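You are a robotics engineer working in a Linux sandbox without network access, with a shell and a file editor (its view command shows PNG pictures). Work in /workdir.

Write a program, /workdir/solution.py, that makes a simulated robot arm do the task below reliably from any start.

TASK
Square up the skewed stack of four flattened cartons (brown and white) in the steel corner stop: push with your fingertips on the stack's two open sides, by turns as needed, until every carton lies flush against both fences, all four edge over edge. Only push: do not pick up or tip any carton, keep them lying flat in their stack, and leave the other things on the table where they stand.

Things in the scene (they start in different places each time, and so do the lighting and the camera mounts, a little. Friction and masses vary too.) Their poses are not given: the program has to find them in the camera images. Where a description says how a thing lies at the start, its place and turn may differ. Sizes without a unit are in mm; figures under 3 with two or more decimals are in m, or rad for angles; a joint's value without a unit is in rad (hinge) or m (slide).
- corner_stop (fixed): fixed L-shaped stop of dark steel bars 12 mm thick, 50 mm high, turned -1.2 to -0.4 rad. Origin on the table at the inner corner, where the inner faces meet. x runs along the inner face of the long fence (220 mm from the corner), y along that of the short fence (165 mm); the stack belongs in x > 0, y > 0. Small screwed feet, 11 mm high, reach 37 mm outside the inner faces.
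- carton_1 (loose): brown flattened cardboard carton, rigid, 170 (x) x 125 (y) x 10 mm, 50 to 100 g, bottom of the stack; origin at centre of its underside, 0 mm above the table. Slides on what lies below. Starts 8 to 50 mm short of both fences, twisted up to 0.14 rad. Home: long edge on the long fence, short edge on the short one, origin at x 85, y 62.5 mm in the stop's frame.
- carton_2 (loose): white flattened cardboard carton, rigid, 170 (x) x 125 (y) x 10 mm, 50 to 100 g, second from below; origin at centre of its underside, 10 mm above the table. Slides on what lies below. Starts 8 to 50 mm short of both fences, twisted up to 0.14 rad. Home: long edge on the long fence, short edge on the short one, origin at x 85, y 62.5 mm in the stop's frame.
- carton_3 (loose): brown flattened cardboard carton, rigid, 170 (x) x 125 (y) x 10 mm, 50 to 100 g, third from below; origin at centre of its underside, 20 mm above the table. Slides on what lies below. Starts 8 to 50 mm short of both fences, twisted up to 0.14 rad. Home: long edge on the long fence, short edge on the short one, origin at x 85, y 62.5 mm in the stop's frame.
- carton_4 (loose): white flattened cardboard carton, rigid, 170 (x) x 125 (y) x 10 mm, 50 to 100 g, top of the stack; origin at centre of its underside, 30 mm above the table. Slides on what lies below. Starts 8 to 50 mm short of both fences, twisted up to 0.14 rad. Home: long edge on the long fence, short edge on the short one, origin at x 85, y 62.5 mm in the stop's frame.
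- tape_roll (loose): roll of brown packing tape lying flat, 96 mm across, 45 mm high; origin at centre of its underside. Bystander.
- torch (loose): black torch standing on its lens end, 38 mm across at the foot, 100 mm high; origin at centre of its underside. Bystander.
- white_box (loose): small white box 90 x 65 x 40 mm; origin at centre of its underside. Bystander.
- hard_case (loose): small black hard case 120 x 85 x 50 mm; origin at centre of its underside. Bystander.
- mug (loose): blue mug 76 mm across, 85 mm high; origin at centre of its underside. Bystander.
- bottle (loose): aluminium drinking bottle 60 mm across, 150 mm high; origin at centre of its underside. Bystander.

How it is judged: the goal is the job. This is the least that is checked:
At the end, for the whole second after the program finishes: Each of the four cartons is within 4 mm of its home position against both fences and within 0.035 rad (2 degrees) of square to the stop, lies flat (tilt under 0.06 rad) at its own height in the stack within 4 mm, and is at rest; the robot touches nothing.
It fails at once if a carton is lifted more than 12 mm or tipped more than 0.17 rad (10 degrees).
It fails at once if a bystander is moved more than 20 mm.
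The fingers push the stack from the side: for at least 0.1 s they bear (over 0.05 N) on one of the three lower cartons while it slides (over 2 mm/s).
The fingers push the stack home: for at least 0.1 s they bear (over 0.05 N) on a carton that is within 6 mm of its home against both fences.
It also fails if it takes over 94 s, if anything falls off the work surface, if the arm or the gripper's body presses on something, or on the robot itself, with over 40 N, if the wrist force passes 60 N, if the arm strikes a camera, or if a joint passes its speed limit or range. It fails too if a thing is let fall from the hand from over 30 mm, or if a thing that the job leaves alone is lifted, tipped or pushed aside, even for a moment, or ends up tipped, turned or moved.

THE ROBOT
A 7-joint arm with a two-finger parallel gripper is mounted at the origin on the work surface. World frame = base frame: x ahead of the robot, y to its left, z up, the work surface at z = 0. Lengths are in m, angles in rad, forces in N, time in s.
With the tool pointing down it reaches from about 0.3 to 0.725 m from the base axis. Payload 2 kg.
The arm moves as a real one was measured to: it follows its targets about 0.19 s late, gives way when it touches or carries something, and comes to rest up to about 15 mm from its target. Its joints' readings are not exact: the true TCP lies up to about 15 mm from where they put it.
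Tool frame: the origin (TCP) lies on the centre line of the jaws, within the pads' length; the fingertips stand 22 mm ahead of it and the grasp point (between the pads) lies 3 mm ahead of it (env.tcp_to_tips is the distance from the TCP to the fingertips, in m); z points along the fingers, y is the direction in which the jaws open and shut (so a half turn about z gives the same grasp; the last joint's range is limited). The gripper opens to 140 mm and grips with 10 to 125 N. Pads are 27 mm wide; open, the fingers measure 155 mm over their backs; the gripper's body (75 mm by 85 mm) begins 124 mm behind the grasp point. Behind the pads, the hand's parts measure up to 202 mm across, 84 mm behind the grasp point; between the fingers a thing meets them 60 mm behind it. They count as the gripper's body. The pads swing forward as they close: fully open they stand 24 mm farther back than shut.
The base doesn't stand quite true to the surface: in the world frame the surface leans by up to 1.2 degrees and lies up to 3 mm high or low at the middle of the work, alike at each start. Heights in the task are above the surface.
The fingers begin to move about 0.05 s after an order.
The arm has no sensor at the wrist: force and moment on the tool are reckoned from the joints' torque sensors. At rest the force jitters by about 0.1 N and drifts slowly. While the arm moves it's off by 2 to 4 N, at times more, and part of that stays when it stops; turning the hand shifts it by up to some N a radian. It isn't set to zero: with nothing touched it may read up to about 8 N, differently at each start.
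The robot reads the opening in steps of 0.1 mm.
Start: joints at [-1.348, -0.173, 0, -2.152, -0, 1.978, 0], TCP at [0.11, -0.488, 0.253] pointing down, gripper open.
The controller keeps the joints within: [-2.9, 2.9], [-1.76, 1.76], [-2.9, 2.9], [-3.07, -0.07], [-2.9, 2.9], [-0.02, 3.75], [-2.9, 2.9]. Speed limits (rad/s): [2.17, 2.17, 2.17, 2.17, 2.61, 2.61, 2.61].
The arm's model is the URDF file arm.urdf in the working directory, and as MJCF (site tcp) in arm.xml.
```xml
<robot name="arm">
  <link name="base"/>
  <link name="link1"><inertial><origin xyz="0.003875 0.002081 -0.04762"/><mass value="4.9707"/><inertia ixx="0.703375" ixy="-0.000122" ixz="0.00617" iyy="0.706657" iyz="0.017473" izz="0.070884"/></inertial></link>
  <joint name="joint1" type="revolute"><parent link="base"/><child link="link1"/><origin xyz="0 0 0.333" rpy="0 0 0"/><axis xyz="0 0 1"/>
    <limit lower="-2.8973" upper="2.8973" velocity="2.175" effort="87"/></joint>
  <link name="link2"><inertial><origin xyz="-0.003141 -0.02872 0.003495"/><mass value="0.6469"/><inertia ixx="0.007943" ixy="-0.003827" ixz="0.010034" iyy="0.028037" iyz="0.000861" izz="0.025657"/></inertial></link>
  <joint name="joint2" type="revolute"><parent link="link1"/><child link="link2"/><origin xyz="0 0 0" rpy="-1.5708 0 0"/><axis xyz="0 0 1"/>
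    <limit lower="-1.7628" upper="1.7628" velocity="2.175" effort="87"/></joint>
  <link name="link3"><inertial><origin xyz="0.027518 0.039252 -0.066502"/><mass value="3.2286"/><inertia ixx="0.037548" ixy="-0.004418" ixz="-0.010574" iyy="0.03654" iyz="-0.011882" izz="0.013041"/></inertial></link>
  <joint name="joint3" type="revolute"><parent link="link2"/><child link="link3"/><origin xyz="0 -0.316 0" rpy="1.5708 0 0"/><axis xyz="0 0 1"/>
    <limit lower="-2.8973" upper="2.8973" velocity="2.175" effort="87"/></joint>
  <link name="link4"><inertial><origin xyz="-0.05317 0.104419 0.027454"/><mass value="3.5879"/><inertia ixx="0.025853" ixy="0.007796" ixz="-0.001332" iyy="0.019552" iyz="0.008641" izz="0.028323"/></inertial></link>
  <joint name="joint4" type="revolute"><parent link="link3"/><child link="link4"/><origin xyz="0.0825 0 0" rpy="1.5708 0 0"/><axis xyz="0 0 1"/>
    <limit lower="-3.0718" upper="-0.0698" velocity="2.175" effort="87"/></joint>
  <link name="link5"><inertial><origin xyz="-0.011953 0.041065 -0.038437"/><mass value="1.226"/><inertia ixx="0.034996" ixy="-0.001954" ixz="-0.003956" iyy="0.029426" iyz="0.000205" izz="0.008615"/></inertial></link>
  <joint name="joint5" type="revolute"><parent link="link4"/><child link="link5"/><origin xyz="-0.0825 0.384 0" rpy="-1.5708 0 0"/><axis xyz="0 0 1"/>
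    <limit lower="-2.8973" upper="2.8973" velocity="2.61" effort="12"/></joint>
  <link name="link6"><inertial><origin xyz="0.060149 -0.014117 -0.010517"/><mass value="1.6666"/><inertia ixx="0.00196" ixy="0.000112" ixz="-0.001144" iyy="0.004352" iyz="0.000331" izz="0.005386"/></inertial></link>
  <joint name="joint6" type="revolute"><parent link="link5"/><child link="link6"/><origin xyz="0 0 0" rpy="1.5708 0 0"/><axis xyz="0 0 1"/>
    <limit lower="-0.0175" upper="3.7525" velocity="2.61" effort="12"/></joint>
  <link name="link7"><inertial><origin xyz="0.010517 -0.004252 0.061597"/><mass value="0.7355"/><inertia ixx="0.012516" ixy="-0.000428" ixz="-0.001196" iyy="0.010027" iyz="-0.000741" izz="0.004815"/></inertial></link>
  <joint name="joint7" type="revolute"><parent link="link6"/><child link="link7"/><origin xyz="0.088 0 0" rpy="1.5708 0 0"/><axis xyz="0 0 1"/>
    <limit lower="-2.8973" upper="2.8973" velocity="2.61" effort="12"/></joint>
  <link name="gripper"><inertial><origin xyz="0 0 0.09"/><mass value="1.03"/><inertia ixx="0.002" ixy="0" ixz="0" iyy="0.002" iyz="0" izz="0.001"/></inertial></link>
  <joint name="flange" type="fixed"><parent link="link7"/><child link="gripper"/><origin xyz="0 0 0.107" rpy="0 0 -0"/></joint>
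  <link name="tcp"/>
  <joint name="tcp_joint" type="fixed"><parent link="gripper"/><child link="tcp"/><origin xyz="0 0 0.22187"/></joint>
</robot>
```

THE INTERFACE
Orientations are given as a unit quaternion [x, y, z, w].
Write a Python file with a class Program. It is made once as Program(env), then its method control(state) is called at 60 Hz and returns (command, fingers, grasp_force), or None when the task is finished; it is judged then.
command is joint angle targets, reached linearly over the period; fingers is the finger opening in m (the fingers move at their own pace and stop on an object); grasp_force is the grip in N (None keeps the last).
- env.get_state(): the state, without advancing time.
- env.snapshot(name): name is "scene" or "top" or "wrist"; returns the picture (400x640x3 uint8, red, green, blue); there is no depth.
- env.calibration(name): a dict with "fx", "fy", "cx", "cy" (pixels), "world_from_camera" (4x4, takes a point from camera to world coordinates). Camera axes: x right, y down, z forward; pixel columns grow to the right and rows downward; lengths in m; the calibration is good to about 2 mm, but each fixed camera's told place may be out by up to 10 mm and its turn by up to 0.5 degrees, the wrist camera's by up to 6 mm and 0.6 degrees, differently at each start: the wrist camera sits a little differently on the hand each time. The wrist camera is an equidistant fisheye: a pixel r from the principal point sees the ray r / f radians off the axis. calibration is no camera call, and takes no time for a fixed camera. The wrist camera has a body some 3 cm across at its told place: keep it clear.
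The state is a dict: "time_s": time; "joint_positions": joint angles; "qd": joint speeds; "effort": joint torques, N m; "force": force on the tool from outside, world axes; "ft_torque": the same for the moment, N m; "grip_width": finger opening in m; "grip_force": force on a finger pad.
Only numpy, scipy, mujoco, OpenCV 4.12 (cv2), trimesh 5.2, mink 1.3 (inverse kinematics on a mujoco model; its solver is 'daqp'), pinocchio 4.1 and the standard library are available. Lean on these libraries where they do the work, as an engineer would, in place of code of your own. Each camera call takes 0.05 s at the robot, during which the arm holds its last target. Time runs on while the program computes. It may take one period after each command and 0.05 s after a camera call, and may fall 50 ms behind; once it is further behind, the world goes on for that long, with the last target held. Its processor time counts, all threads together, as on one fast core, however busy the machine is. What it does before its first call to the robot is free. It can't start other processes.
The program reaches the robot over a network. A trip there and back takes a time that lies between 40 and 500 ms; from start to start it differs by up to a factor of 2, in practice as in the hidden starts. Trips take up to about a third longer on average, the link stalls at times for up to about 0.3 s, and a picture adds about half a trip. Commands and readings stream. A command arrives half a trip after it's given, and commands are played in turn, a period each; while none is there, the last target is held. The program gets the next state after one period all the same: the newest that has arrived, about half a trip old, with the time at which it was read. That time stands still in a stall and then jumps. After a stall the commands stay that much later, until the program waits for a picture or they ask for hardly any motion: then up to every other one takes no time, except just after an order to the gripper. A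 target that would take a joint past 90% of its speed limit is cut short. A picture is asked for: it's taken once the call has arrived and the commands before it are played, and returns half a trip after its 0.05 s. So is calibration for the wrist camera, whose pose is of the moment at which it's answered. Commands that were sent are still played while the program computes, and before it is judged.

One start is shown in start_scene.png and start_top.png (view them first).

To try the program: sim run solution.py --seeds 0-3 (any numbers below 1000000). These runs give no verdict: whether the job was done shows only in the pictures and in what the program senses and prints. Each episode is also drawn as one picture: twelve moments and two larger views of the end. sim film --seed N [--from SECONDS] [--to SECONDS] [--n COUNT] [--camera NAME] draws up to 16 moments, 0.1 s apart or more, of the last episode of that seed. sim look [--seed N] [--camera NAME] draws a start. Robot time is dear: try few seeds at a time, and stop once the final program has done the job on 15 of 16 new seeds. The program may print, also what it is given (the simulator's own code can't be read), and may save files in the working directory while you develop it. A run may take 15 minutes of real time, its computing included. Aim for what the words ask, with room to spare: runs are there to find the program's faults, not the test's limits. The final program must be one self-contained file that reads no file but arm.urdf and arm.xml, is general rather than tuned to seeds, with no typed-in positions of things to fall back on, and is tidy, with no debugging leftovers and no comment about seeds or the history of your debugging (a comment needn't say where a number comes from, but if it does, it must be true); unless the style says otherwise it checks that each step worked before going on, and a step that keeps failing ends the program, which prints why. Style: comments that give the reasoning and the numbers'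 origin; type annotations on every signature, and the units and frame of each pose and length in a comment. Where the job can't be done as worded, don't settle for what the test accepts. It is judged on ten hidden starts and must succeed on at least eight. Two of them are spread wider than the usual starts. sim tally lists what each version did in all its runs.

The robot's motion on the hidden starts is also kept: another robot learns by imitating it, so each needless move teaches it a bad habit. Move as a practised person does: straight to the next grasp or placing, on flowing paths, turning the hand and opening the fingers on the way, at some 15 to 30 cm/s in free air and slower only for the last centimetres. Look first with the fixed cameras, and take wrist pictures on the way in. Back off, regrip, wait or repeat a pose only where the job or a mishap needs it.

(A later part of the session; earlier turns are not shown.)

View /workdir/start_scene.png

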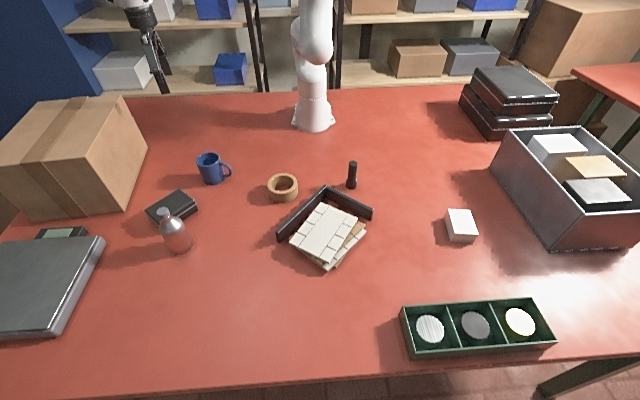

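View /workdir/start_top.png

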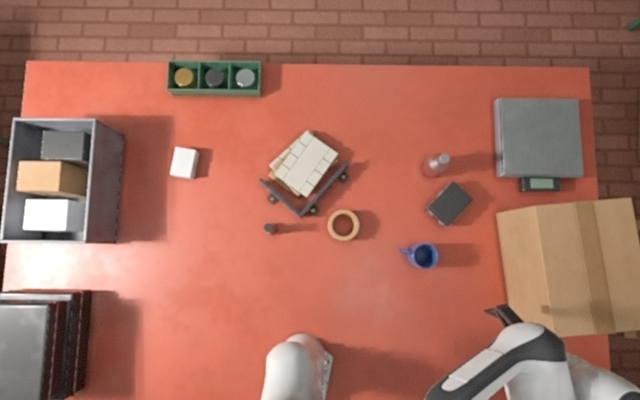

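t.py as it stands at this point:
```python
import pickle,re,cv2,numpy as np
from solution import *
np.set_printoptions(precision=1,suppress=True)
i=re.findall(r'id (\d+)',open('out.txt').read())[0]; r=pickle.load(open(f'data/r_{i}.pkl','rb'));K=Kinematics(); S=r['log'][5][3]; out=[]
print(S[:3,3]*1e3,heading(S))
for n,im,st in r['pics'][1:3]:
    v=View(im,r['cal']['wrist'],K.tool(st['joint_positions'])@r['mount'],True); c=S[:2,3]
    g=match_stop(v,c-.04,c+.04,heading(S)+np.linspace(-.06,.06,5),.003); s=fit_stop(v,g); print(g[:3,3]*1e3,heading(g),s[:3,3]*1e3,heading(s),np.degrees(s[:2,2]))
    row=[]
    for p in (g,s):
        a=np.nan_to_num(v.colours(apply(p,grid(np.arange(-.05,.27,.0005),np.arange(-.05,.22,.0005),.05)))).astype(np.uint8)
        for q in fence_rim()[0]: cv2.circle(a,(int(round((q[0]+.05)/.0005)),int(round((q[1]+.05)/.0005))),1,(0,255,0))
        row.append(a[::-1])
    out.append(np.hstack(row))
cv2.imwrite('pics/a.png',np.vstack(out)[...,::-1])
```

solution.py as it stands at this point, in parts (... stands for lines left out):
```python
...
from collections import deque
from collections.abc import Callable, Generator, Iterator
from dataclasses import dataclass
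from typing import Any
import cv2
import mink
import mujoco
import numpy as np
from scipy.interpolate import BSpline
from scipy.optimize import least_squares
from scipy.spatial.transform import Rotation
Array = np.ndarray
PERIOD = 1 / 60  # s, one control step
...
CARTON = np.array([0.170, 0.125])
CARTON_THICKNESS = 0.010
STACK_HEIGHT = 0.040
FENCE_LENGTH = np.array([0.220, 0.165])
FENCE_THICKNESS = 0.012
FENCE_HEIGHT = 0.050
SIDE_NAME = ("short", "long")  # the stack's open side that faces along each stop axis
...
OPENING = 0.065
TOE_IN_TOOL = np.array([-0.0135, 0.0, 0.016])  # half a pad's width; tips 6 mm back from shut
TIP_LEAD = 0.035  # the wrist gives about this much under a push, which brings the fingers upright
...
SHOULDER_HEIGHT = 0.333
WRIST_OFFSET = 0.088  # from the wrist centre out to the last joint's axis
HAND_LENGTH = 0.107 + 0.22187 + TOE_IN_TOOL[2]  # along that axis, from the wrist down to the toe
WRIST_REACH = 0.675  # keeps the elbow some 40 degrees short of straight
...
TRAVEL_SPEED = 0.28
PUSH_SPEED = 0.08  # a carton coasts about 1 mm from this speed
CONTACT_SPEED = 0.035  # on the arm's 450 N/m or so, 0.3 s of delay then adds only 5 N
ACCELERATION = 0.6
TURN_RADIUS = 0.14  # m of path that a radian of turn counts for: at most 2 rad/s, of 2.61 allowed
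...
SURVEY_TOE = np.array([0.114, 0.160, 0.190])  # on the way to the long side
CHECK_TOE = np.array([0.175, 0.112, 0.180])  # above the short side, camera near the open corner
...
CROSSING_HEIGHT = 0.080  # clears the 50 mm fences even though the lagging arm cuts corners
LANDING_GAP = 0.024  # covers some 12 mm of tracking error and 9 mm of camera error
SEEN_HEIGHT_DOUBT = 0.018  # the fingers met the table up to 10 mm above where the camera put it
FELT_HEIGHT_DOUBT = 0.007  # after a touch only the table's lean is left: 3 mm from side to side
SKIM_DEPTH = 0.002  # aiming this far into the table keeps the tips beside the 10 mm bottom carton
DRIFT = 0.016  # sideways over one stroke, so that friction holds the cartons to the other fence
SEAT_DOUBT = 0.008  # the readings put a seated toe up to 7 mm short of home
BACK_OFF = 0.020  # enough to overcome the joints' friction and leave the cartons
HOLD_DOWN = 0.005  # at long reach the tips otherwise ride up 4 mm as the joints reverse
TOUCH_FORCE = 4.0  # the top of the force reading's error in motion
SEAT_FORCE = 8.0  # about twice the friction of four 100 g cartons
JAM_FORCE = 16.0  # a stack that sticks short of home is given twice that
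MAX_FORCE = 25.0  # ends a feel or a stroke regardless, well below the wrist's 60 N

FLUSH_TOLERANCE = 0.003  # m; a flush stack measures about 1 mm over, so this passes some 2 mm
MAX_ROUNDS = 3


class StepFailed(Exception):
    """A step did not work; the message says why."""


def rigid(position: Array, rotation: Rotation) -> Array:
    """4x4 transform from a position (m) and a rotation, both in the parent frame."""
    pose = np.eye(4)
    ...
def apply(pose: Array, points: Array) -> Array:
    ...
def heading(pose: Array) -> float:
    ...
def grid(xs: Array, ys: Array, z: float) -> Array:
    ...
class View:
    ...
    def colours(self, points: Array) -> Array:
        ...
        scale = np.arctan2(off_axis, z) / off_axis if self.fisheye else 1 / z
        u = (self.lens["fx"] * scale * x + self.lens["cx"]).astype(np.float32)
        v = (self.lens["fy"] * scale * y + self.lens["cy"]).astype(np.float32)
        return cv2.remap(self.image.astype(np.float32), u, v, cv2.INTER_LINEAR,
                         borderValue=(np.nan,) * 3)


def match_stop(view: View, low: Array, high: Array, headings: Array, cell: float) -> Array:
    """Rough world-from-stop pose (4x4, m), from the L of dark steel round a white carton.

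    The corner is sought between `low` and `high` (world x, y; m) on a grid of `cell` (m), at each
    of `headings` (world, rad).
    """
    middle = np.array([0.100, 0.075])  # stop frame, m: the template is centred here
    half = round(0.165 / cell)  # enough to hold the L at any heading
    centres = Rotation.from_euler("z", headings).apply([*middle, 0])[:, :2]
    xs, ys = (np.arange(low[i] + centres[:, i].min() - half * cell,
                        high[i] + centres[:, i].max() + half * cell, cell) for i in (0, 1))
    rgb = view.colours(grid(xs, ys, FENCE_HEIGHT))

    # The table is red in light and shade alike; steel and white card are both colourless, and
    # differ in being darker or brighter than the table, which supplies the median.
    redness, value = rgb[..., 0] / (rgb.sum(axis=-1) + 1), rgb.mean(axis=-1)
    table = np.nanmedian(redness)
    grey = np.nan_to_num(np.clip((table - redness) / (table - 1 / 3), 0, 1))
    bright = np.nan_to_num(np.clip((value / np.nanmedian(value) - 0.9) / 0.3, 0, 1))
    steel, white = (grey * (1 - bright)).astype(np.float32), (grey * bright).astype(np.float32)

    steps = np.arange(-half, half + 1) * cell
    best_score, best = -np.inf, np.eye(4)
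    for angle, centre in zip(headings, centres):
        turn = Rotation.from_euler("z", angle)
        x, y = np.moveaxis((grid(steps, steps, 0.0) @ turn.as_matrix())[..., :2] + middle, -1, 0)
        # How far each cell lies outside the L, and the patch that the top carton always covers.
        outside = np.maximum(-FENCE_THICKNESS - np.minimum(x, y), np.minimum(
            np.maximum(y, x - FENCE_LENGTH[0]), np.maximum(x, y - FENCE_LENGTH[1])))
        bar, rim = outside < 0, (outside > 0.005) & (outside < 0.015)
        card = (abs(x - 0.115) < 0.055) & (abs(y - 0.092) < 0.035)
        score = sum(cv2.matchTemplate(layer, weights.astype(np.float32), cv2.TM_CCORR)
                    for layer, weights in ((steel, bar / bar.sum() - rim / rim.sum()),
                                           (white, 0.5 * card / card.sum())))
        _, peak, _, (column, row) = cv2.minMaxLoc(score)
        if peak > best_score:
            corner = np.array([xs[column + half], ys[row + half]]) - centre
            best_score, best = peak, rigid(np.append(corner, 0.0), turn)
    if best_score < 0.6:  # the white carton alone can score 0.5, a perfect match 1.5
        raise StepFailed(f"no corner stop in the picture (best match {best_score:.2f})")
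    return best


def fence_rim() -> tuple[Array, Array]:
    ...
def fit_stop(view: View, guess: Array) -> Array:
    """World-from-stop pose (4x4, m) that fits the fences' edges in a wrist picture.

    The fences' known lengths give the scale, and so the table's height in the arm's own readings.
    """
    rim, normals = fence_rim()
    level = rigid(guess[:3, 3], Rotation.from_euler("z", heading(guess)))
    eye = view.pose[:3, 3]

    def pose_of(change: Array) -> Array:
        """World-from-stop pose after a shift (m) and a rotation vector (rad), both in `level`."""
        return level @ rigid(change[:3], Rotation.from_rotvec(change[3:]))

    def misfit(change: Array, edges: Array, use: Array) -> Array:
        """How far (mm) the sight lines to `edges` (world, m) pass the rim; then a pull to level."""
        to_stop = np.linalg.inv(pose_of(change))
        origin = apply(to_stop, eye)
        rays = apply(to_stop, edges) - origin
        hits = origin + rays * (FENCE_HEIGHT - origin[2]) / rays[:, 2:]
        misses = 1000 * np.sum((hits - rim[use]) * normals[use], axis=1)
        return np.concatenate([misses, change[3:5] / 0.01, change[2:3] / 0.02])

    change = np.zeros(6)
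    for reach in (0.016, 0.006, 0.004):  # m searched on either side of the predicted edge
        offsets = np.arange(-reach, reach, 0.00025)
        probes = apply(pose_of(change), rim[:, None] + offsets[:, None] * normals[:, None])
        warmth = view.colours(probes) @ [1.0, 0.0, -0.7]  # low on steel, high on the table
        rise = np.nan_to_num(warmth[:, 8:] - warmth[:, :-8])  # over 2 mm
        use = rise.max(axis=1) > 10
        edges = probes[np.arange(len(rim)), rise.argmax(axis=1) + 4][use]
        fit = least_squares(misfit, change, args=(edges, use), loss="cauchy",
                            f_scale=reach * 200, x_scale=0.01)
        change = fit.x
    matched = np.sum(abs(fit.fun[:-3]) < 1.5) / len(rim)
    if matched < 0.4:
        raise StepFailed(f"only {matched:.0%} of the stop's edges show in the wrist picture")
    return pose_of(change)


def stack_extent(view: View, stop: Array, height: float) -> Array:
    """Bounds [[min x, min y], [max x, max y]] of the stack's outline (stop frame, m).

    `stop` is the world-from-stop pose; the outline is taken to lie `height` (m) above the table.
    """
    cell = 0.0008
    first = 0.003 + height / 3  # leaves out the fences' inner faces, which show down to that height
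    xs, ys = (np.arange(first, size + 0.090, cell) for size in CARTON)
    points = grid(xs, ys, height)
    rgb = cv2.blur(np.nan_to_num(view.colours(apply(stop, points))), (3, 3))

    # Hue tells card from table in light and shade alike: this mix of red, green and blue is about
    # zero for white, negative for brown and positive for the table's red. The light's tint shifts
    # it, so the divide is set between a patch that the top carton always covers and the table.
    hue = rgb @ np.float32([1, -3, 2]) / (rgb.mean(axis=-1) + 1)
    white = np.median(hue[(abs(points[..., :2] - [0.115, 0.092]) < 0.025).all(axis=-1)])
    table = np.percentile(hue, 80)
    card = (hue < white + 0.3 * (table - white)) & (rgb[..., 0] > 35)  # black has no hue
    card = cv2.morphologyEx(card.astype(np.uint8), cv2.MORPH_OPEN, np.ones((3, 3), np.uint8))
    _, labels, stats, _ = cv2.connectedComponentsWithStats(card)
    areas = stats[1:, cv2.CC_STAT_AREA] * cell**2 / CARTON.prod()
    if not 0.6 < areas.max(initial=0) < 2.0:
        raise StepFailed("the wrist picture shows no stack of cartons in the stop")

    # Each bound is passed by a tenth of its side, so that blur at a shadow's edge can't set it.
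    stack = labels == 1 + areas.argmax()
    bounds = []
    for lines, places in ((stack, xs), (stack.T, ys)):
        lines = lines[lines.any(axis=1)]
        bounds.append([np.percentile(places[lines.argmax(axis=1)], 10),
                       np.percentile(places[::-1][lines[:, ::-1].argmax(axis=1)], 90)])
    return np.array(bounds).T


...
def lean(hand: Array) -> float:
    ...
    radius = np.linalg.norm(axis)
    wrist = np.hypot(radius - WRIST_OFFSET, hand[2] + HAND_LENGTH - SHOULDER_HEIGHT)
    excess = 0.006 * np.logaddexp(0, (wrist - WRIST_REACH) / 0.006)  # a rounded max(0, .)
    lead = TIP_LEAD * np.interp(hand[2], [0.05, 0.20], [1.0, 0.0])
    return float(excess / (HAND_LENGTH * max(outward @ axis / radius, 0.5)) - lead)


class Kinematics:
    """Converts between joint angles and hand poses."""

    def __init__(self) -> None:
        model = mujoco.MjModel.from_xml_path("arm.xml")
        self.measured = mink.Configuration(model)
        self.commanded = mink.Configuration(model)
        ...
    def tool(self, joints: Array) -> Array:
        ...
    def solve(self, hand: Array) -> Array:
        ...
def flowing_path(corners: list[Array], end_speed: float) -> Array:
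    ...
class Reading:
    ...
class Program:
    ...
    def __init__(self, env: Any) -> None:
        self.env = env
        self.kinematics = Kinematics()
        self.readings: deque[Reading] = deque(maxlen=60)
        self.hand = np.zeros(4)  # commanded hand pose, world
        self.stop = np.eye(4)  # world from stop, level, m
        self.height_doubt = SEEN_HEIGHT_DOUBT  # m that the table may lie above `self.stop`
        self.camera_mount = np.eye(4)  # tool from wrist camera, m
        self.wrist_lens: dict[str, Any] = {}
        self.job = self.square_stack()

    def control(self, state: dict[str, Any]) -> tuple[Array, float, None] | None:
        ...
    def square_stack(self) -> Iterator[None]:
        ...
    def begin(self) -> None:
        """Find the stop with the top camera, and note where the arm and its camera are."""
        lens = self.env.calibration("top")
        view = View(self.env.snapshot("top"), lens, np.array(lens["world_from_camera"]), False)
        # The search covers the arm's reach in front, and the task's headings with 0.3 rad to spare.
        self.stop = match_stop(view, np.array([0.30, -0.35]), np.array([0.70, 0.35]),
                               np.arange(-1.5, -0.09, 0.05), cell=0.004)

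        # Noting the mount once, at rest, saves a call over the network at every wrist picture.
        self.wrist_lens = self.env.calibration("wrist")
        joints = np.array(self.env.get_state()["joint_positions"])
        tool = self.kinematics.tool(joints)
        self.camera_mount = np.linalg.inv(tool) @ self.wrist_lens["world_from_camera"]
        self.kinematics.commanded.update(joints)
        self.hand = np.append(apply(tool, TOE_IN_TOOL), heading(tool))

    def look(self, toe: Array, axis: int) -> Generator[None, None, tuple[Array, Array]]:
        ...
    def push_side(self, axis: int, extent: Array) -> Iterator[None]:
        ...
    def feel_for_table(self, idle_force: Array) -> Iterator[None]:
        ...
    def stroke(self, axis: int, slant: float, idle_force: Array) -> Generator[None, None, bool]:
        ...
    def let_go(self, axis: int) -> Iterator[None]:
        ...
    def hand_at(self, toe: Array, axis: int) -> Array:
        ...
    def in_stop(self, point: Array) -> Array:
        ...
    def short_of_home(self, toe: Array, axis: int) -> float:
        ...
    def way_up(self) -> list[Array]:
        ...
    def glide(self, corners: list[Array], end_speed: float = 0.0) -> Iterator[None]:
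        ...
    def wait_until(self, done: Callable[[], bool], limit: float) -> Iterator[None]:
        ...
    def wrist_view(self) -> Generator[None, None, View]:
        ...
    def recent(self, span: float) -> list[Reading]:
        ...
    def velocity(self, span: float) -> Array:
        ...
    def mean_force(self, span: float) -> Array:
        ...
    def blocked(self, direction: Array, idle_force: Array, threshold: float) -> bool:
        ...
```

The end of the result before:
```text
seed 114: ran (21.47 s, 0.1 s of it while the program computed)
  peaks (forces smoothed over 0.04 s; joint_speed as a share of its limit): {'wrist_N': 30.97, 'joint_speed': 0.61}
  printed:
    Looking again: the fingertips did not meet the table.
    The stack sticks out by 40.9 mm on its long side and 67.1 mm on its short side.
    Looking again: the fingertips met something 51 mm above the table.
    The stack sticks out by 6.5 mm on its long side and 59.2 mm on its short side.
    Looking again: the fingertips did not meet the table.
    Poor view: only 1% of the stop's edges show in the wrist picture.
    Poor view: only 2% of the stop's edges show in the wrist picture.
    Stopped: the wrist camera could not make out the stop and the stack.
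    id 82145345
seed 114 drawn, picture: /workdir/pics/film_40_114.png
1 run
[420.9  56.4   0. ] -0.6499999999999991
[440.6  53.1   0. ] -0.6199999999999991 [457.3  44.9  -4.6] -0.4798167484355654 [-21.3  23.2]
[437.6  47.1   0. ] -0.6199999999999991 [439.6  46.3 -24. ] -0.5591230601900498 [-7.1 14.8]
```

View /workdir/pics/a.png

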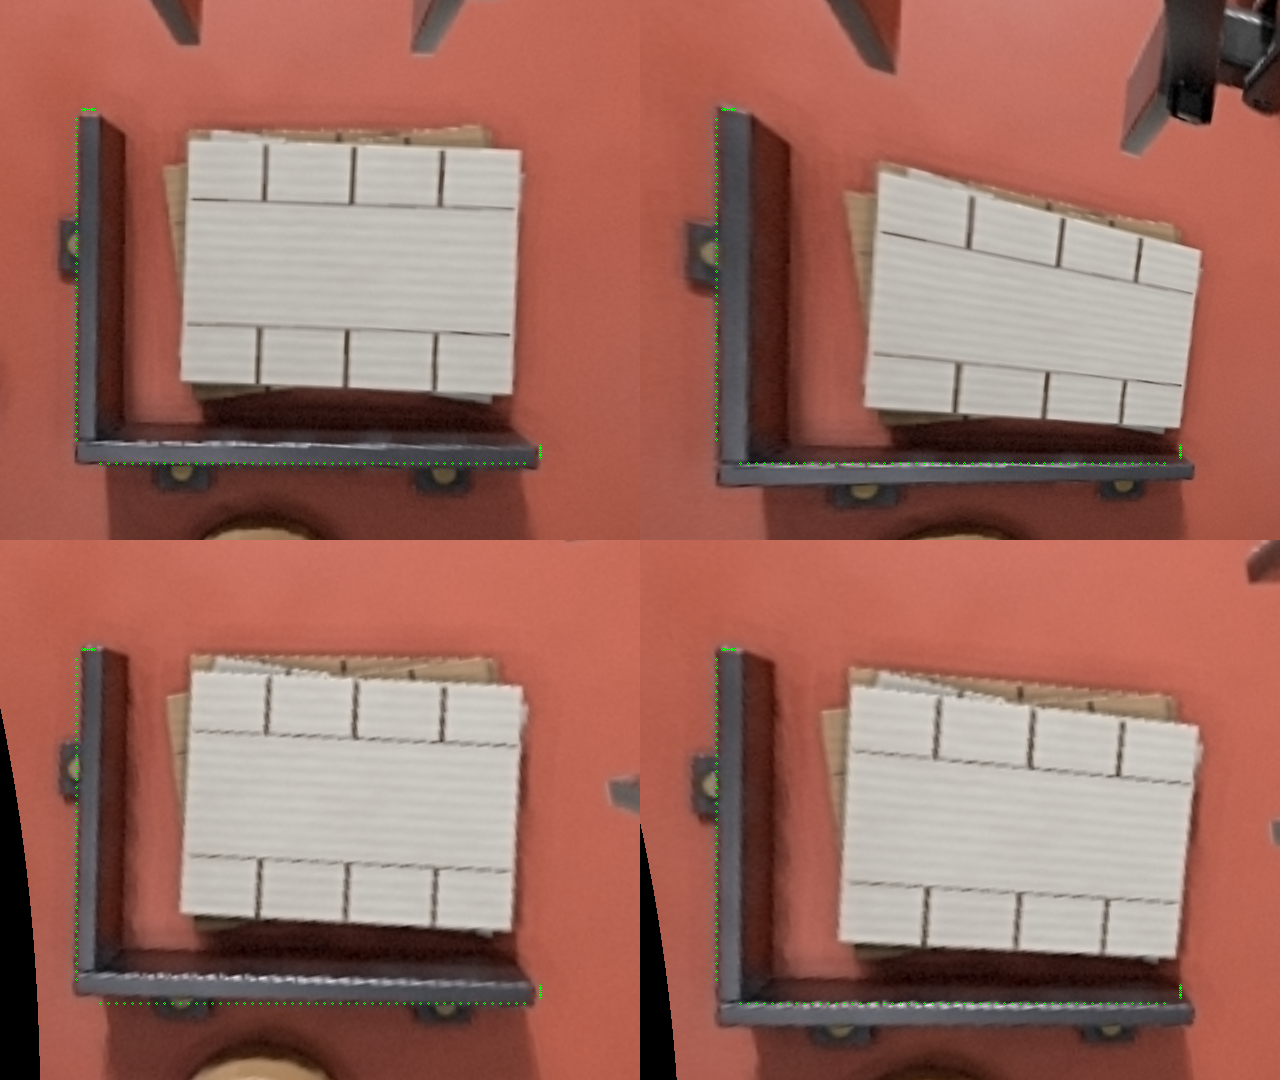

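```bash
cd /workdir; cp solution.py old.py; python - <<'E'
s=open('solution.py').read()
i=s.index("    change = np.zeros(6)"); j=s.index("def stack_extent")
s=s[:i]+'''    change = np.zeros(6)
    for reach in (0.016, 0.008, 0.006):  # m searched on either side of the predicted edge
        offsets = np.arange(-reach, reach, 0.00025)
        probes = apply(pose_of(change), rim[:, None] + offsets[:, None] * normals[:, None])
        # Edges are told by colour alone: glints on the steel are bright, but they are not red.
        redness = view.colours(probes) @ [1.0, -0.5, -0.5]
        rise = np.nan_to_num(redness[:, 16:] - redness[:, :-16])  # over 4 mm, the colour's blur
        use = rise.max(axis=1) > 10
        edges = probes[np.arange(len(rim)), rise.argmax(axis=1) + 8][use]
        fit = least_squares(misfit, change, args=(edges, use), loss="cauchy",
                            f_scale=reach * 150, x_scale=0.01)
        change = fit.x

    # A false edge can be fitted by tilting or rescaling the stop, so both are checked. The limits
    # leave room for the errors of table, arm and camera together.
    matched = np.sum(abs(fit.fun[:-3]) < 1.5) / len(rim)
    tilt = np.linalg.norm(change[3:5])
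    if matched < 0.4 or tilt > 0.08 or abs(change[2]) > 0.030:
        raise StepFailed(f"the stop's edges fit badly ({matched:.0%} matched, tilt {tilt:.2f} rad, "
                         f"height {1000 * change[2]:.0f} mm)")
    return pose_of(change)


'''+s[j:]
open('solution.py','w').write(s)
E
cat > t.py <<'E'
import pickle,numpy as np,glob,sys
np.set_printoptions(precision=1,suppress=True,linewidth=250,floatmode='fixed')
A={'__name__':'__main__'};B={'__name__':'__main__'}
exec(open('old.py').read(),A); exec(open('solution.py').read().replace("    return pose_of(change)\n","    globals()['mt']=matched\n    return pose_of(change)\n"),B); K=A['Kinematics']()
rng=np.random.default_rng(0)
for f in sorted(glob.glob('data/r_*')):
    r=pickle.load(open(f,'rb')); S=r['log'][5][3]
    for k,(n,im,st) in enumerate(r['pics'][1:3]):
        v=A['View'](im,r['cal']['wrist'],K.tool(st['joint_positions'])@r['mount'],True); c=S[:2,3]
        g=A['match_stop'](v,c-.04,c+.04,A['heading'](S)+np.linspace(-.06,.06,5),.003); o=f[7:15]
        for M in (A,B):
            s=M['fit_stop'](v,g); far=A['apply'](s,np.array([.17,.125,0]))
            o+=f" | far {far*1e3} n {np.degrees(s[:2,2])} proud {(M['stack_extent'](v,s,.04)[1]-A['CARTON'])*1e3}"
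        o+=' m %.2f'%B['mt']; w=0;bad=0
        for _ in range(8):
            p=g@A['rigid'](rng.uniform(-.006,.006,3),A['Rotation'].from_euler('z',rng.uniform(-.03,.03)))
            try: w=max(w,abs(A['apply'](B['fit_stop'](v,p),np.array([.17,.125,0]))-far).max())
            except B['StepFailed']: bad+=1
        print(o,'spread %.1f rej %d'%(w*1e3,bad))
E
python t.py
```

```text
80589872 | far [638.3 -97.2   2.8] n [-0.8  2.1] proud [35.1 44.1] | far [639.0 -97.4   2.8] n [-0.3  0.6] proud [34.3 43.3] m 0.86 spread 0.6 rej 0
80589872 | far [ 636.3 -101.9   -1.0] n [0.4 0.9] proud [-0.1  0.1] | far [ 636.6 -101.9   -0.8] n [0.2 0.7] proud [-0.1  0.1] m 0.87 spread 0.3 rej 0
81318823 | far [764.5 -64.4  -4.6] n [1.2 0.7] proud [36.7 51.3] | far [766.1 -62.7  -0.2] n [-0.9  1.8] proud [37.5 48.9] m 0.95 spread 0.3 rej 0
81318823 | far [754.4 -67.9  -6.5] n [2.2 1.5] proud [0.7 0.9] | far [756.2 -66.7  -1.9] n [-0.4  1.3] proud [0.7 0.9] m 0.89 spread 0.2 rej 0
81610861 | far [696.2 -44.8   1.5] n [-0.4  0.7] proud [47.1 45.7] | far [696.3 -43.6   0.1] n [-0.2  0.5] proud [47.9 45.7] m 0.91 spread 0.4 rej 0
81610861 | far [694.1 -52.2  -1.2] n [-0.4  2.0] proud [5.5 0.9] | far [694.2 -50.9  -2.6] n [-0.8  1.2] proud [6.3 0.9] m 0.89 spread 0.3 rej 0
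81640702 | far [ 697.7 -108.2    0.9] n [-0.2  0.3] proud [35.9 48.1] | far [ 697.5 -108.2   -0.6] n [0.0 1.6] proud [37.5 48.8] m 0.89 spread 0.1 rej 0
81640702 | far [ 695.9 -105.3   -4.7] n [0.3 0.5] proud [0.7 0.9] | far [ 696.2 -105.2   -5.2] n [0.3 0.4] proud [0.7 0.1] m 0.89 spread 0.3 rej 0
82145345 | far [653.2  81.3  64.8] n [-21.3  23.2] proud [55.9 14.5] | far [650.4  53.6  -0.9] n [-0.7  0.8] proud [42.3 34.5] m 0.92 spread 0.3 rej 0
82145345 | far [648.8  61.1  -1.0] n [-7.1 14.8] proud [57.5 31.3] | far [648.5  48.3  -3.1] n [-0.2  0.1] proud [42.3 37.7] m 0.90 spread 0.4 rej 0
84060444 | far [721.3 -48.3  -1.1] n [-0.1  0.3] proud [35.1 52.9] | far [721.4 -48.3  -1.1] n [-0.4  0.6] proud [35.9 52.9] m 0.86 spread 0.3 rej 0
84060444 | far [721.5 -44.2  -4.9] n [0.3 1.7] proud [0.7 0.9] | far [722.4 -44.4  -4.2] n [-0.3  0.6] proud [0.7 0.1] m 0.88 spread 0.2 rej 0
89836444 | far [717.2 -39.3   7.3] n [-0.2 -0.3] proud [46.3 41.7] | far [717.2 -39.3   6.3] n [-0.5  0.5] proud [47.1 41.7] m 0.93 spread 0.3 rej 0
89836444 | far [715.3 -39.7   4.7] n [-0.8  0.6] proud [-0.1  0.9] | far [715.2 -39.7   3.7] n [-1.0  0.8] proud [0.7 0.9] m 0.89 spread 0.5 rej 0
90755200 | far [735.4 -87.4  -5.8] n [0.8 0.8] proud [45.5 49.7] | far [736.5 -86.2  -2.9] n [-0.6  1.4] proud [45.5 48.1] m 0.93 spread 0.2 rej 0
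90755200 | far [733.1 -87.7  -6.6] n [0.2 0.6] proud [-0.1  0.9] | far [733.6 -86.7  -5.6] n [-0.5  1.1] proud [0.7 0.9] m 0.86 spread 0.2 rej 0
93584494 | far [749.8 -67.9   5.9] n [-0.6  1.5] proud [37.5 43.3] | far [750.5 -67.7   5.0] n [-0.4  0.4] proud [36.7 42.5] m 0.93 spread 0.2 rej 0
93584494 | far [746.5 -66.3   3.2] n [-0.3  0.0] proud [-0.1  0.9] | far [747.0 -65.9   3.1] n [-0.6  1.1] proud [0.7 0.1] m 0.91 spread 0.3 rej 0
96042042 | far [732.7 114.3   4.8] n [-0.4  0.5] proud [28.7 41.7] | far [733.4 114.4   5.1] n [-1.2  0.8] proud [28.7 41.7] m 0.90 spread 0.1 rej 0
96042042 | far [725.8 104.3   1.8] n [-0.3  0.2] proud [-0.1  0.9] | far [726.1 104.1   0.8] n [-0.5  0.7] proud [-0.1  0.1] m 0.88 spread 0.4 rej 0
96418555 | far [ 716.2 -142.2    1.7] n [0.2 2.4] proud [37.5 45.7] | far [ 717.5 -142.1    2.8] n [-0.5  0.8] proud [35.9 44.1] m 0.90 spread 0.3 rej 0
96418555 | far [ 704.7 -144.4   -2.6] n [0.8 2.6] proud [1.5 0.9] | far [ 705.7 -144.6   -2.3] n [0.2 0.4] proud [0.7 0.1] m 0.91 spread 0.1 rej 0
97234214 | far [ 702.8 -249.5    0.1] n [0.7 1.6] proud [43.1 50.6] | far [ 704.0 -248.2    3.1] n [-0.6  1.8] proud [43.1 49.7] m 0.90 spread 0.2 rej 0
97234214 | far [ 697.7 -255.5   -1.4] n [1.1 1.4] proud [-0.9  0.1] | far [ 698.4 -254.4    0.3] n [-0.0  1.3] proud [-0.1  0.1] m 0.90 spread 0.3 rej 0
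```

```bash
cd /workdir; sed -i 's/matched < 0.4 or/matched < 0.6 or/' solution.py; awk 'length>100{print FILENAME":"FNR}' solution.py; sim run solution.py --seeds 114 | tee g0.txt | grep -v drawn; sim run solution.py --seeds 200-203 | tee g1.txt | grep -v drawn; sim run solution.py --seeds 204-207 | tee g2.txt | grep -v drawn
```

```text
seed 114: ran (17.69 s)
  peaks (forces smoothed over 0.04 s; joint_speed as a share of its limit): {'wrist_N': 10.53, 'joint_speed': 0.52}
  printed:
    The stack sticks out by 0.1 mm on its long side and -0.1 mm on its short side.
    The stack is square in the stop.
1 run
seed 200: ran (17.72 s)
  peaks (forces smoothed over 0.04 s; joint_speed as a share of its limit): {'wrist_N': 10.36, 'joint_speed': 0.51}
  printed:
    The stack sticks out by 0.9 mm on its long side and 0.7 mm on its short side.
    The stack is square in the stop.
seed 201: ran (18.42 s)
  peaks (forces smoothed over 0.04 s; joint_speed as a share of its limit): {'wrist_N': 12.54, 'joint_speed': 0.52}
  printed:
    The stack sticks out by 1.7 mm on its long side and 0.7 mm on its short side.
    The stack is square in the stop.
seed 202: ran (17.99 s)
  peaks (forces smoothed over 0.04 s; joint_speed as a share of its limit): {'wrist_N': 11.35, 'joint_speed': 0.52}
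  printed:
    The stack sticks out by 0.9 mm on its long side and 0.7 mm on its short side.
    The stack is square in the stop.
seed 203: ran (18.43 s)
  peaks (forces smoothed over 0.04 s; joint_speed as a share of its limit): {'wrist_N': 12.05, 'joint_speed': 0.54}
  printed:
    The stack sticks out by 0.9 mm on its long side and 0.7 mm on its short side.
    The stack is square in the stop.
4 run
seed 204: ran (19.04 s, 0.05 s of it while the program computed)
  peaks (forces smoothed over 0.04 s; joint_speed as a share of its limit): {'wrist_N': 13.82, 'joint_speed': 0.51}
  printed:
    The stack sticks out by 0.1 mm on its long side and 0.7 mm on its short side.
    The stack is square in the stop.
seed 205: ran (18.16 s)
  peaks (forces smoothed over 0.04 s; joint_speed as a share of its limit): {'wrist_N': 11.12, 'joint_speed': 0.53}
  printed:
    The stack sticks out by 0.9 mm on its long side and 0.7 mm on its short side.
    The stack is square in the stop.
seed 206: ran (18.97 s)
  peaks (forces smoothed over 0.04 s; joint_speed as a share of its limit): {'wrist_N': 13.77, 'joint_speed': 0.52}
  printed:
    The stack sticks out by 0.9 mm on its long side and 0.7 mm on its short side.
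    The stack is square in the stop.
seed 207: ran (18.25 s)
  peaks (forces smoothed over 0.04 s; joint_speed as a share of its limit): {'wrist_N': 18.31, 'joint_speed': 0.51}
  printed:
    The stack sticks out by 0.9 mm on its long side and 0.7 mm on its short side.
    The stack is square in the stop.
4 run
```

```bash
cd /workdir; sim run solution.py --seeds 208-211 | tee g3.txt | grep -v drawn; sim run solution.py --seeds 212-215 | tee g4.txt | grep -v drawn
python - <<'E'
import re,cv2,numpy as np
fs=re.findall(r'picture: (\S+)',''.join(open(f'/workdir/g{i}.txt').read() for i in (1,2,3,4)))
A=[cv2.resize(cv2.imread(f)[735:935,150:400],None,fx=1.9,fy=1.9,interpolation=cv2.INTER_CUBIC) for f in fs]
cv2.imwrite('/workdir/pics/a.png',np.vstack([np.hstack(A[i:i+4]) for i in range(0,16,4)]))
E
sim tally solution.py | tail -3
```

View /workdir/pics/a.png

```text
seed 208: ran (18.68 s)
  peaks (forces smoothed over 0.04 s; joint_speed as a share of its limit): {'wrist_N': 14.14, 'joint_speed': 0.51}
  printed:
    The stack sticks out by 2.5 mm on its long side and 0.7 mm on its short side.
    The stack is square in the stop.
seed 209: ran (18.3 s)
  peaks (forces smoothed over 0.04 s; joint_speed as a share of its limit): {'wrist_N': 13.71, 'joint_speed': 0.5}
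  printed:
    The stack sticks out by 0.9 mm on its long side and -0.1 mm on its short side.
    The stack is square in the stop.
seed 210: ran (18.57 s)
  peaks (forces smoothed over 0.04 s; joint_speed as a share of its limit): {'wrist_N': 11.95, 'joint_speed': 0.55}
  printed:
    The stack sticks out by 0.9 mm on its long side and 0.7 mm on its short side.
    The stack is square in the stop.
seed 211: ran (18.54 s)
  peaks (forces smoothed over 0.04 s; joint_speed as a share of its limit): {'wrist_N': 13.12, 'joint_speed': 0.52}
  printed:
    The stack sticks out by 0.1 mm on its long side and -0.1 mm on its short side.
    The stack is square in the stop.
4 run
seed 212: ran (18.97 s, 0.06 s of it while the program computed)
  peaks (forces smoothed over 0.04 s; joint_speed as a share of its limit): {'wrist_N': 12.98, 'joint_speed': 0.53}
  printed:
    The stack sticks out by 0.9 mm on its long side and 0.7 mm on its short side.
    The stack is square in the stop.
seed 213: ran (18.35 s)
  peaks (forces smoothed over 0.04 s; joint_speed as a share of its limit): {'wrist_N': 12.03, 'joint_speed': 0.52}
  printed:
    The stack sticks out by 0.1 mm on its long side and 0.7 mm on its short side.
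    The stack is square in the stop.
seed 214: ran (18.8 s)
  peaks (forces smoothed over 0.04 s; joint_speed as a share of its limit): {'wrist_N': 13.94, 'joint_speed': 0.52}
  printed:
    The stack sticks out by 0.1 mm on its long side and 0.7 mm on its short side.
    The stack is square in the stop.
seed 215: ran (18.25 s)
  peaks (forces smoothed over 0.04 s; joint_speed as a share of its limit): {'wrist_N': 13.57, 'joint_speed': 0.6}
  printed:
    The stack sticks out by 0.1 mm on its long side and 0.7 mm on its short side.
    The stack is square in the stop.
4 run
version 9, solution.py: 16 runs, on seeds 100-115; peak wrist force 31 N, highest fall 0 mm, largest shift of a thing to be left alone 0 mm
version 10, dev.py: 1 runs, on seeds 114; peak wrist force 31 N, highest fall 0 mm, largest shift of a thing to be left alone 0 mm
version 11, solution.py as it stands: 17 runs, on seeds 114,200-215; peak wrist force 18 N, highest fall 0 mm, largest shift of a thing to be left alone 0 mm
```

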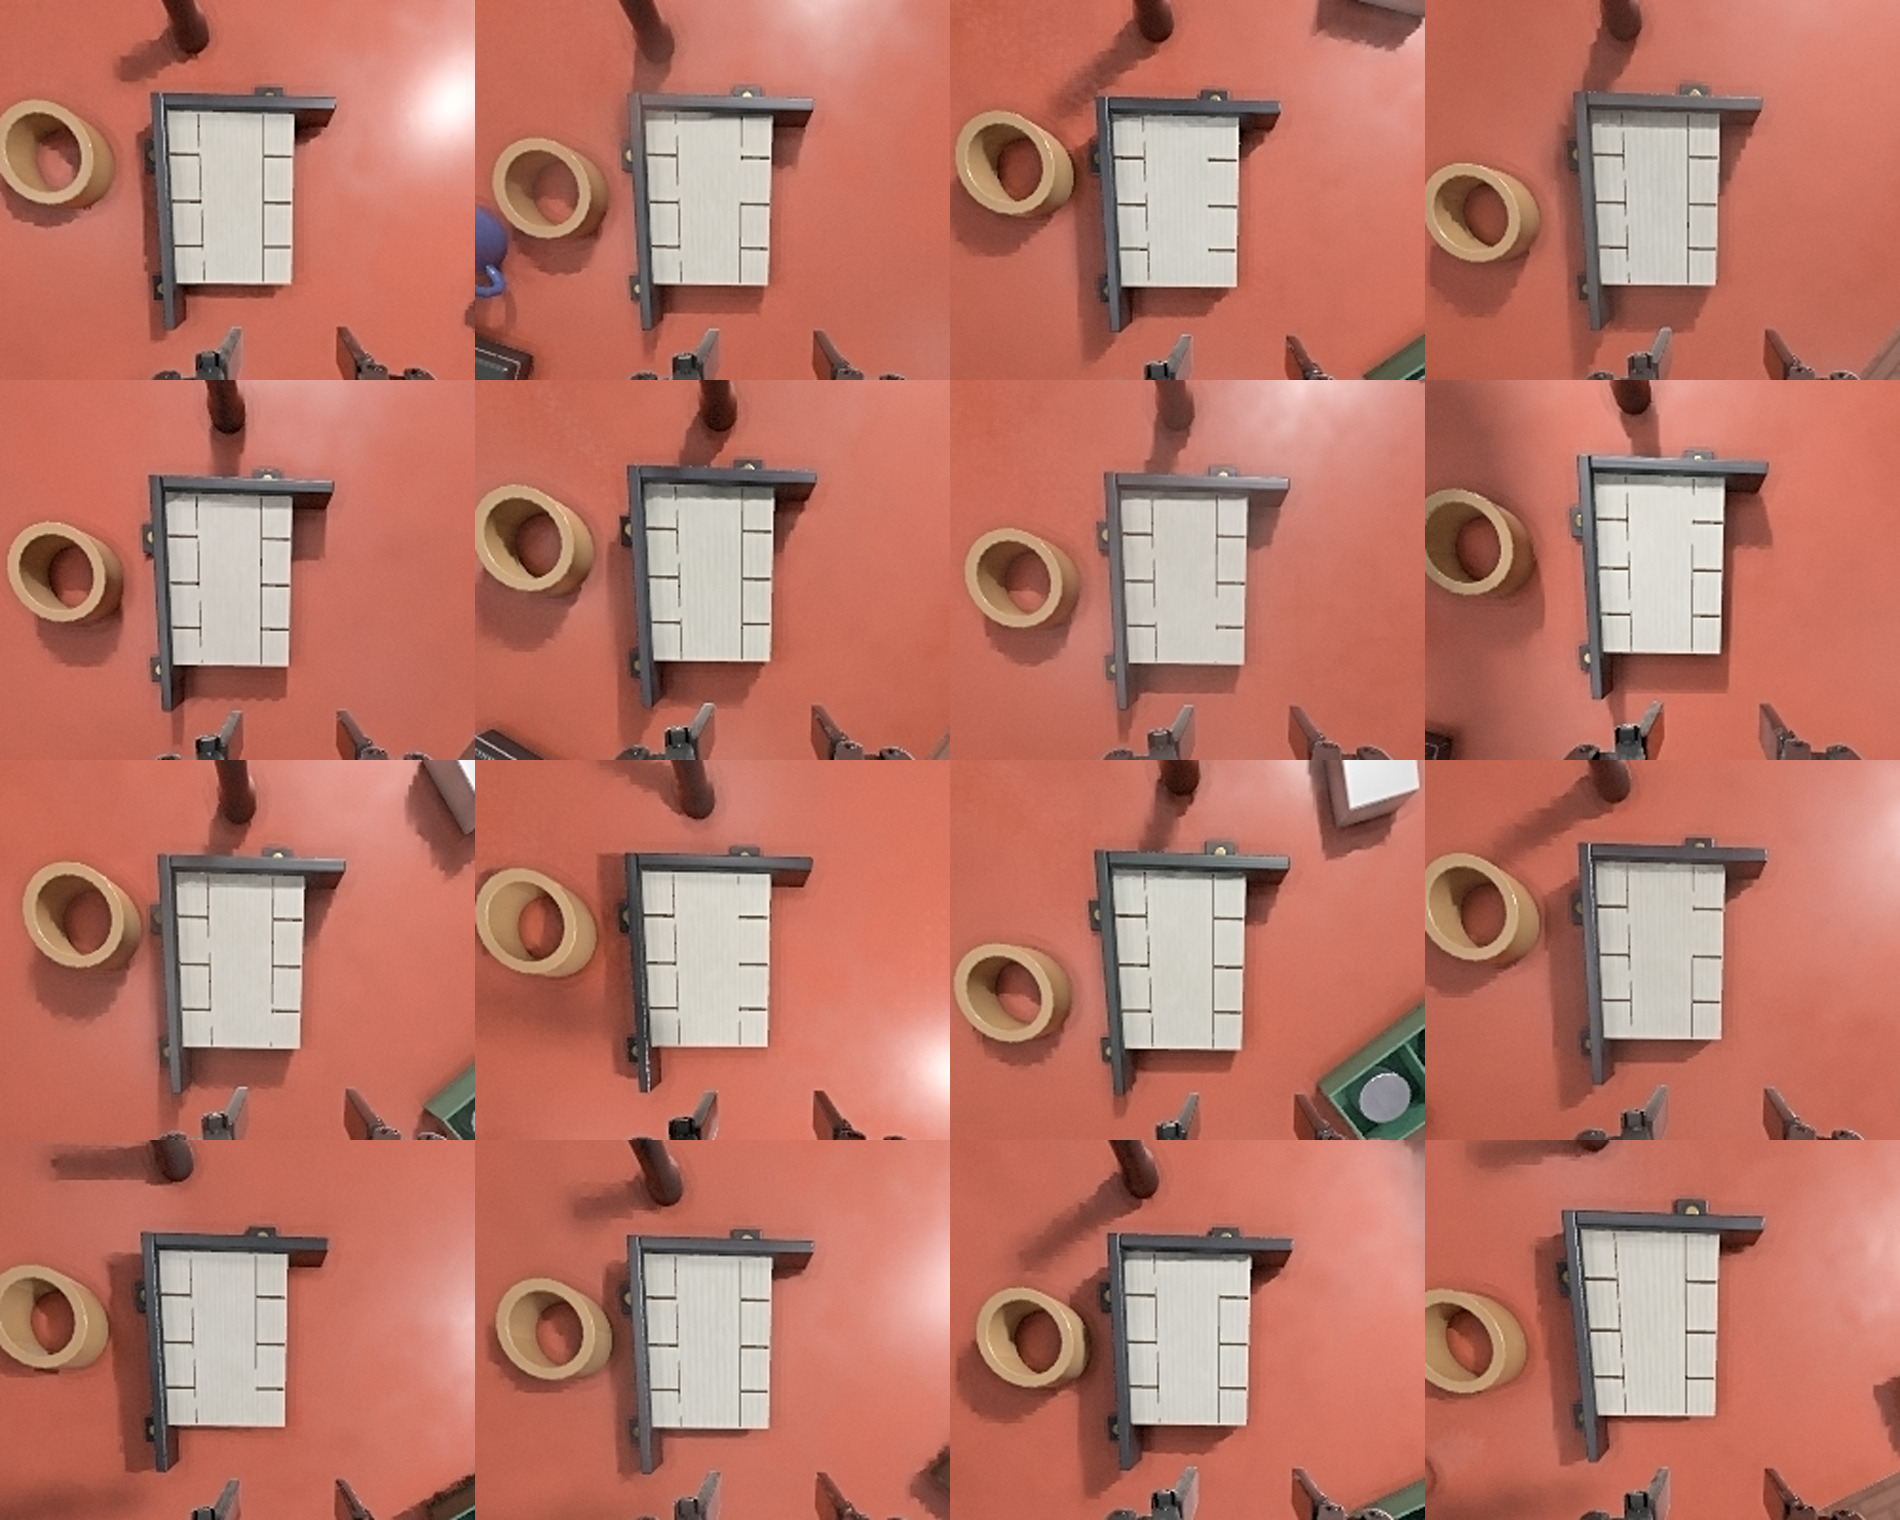

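```bash
cd /workdir; rm -rf coarse.py probe0.py probe1.py dev.py mkdev.py extra.py old.py t.py v*.py f?.txt g?.txt out.txt looks data __pycache__; ls; grep -niE "seed|debug|pickle" solution.py; sim tally solution.py | tail -1
```

```text
arm.urdf
arm.xml
pics
solution.py
start_scene.png
start_top.png
version 11, solution.py as it stands: 17 runs, on seeds 114,200-215; peak wrist force 18 N, highest fall 0 mm, largest shift of a thing to be left alone 0 mm
```

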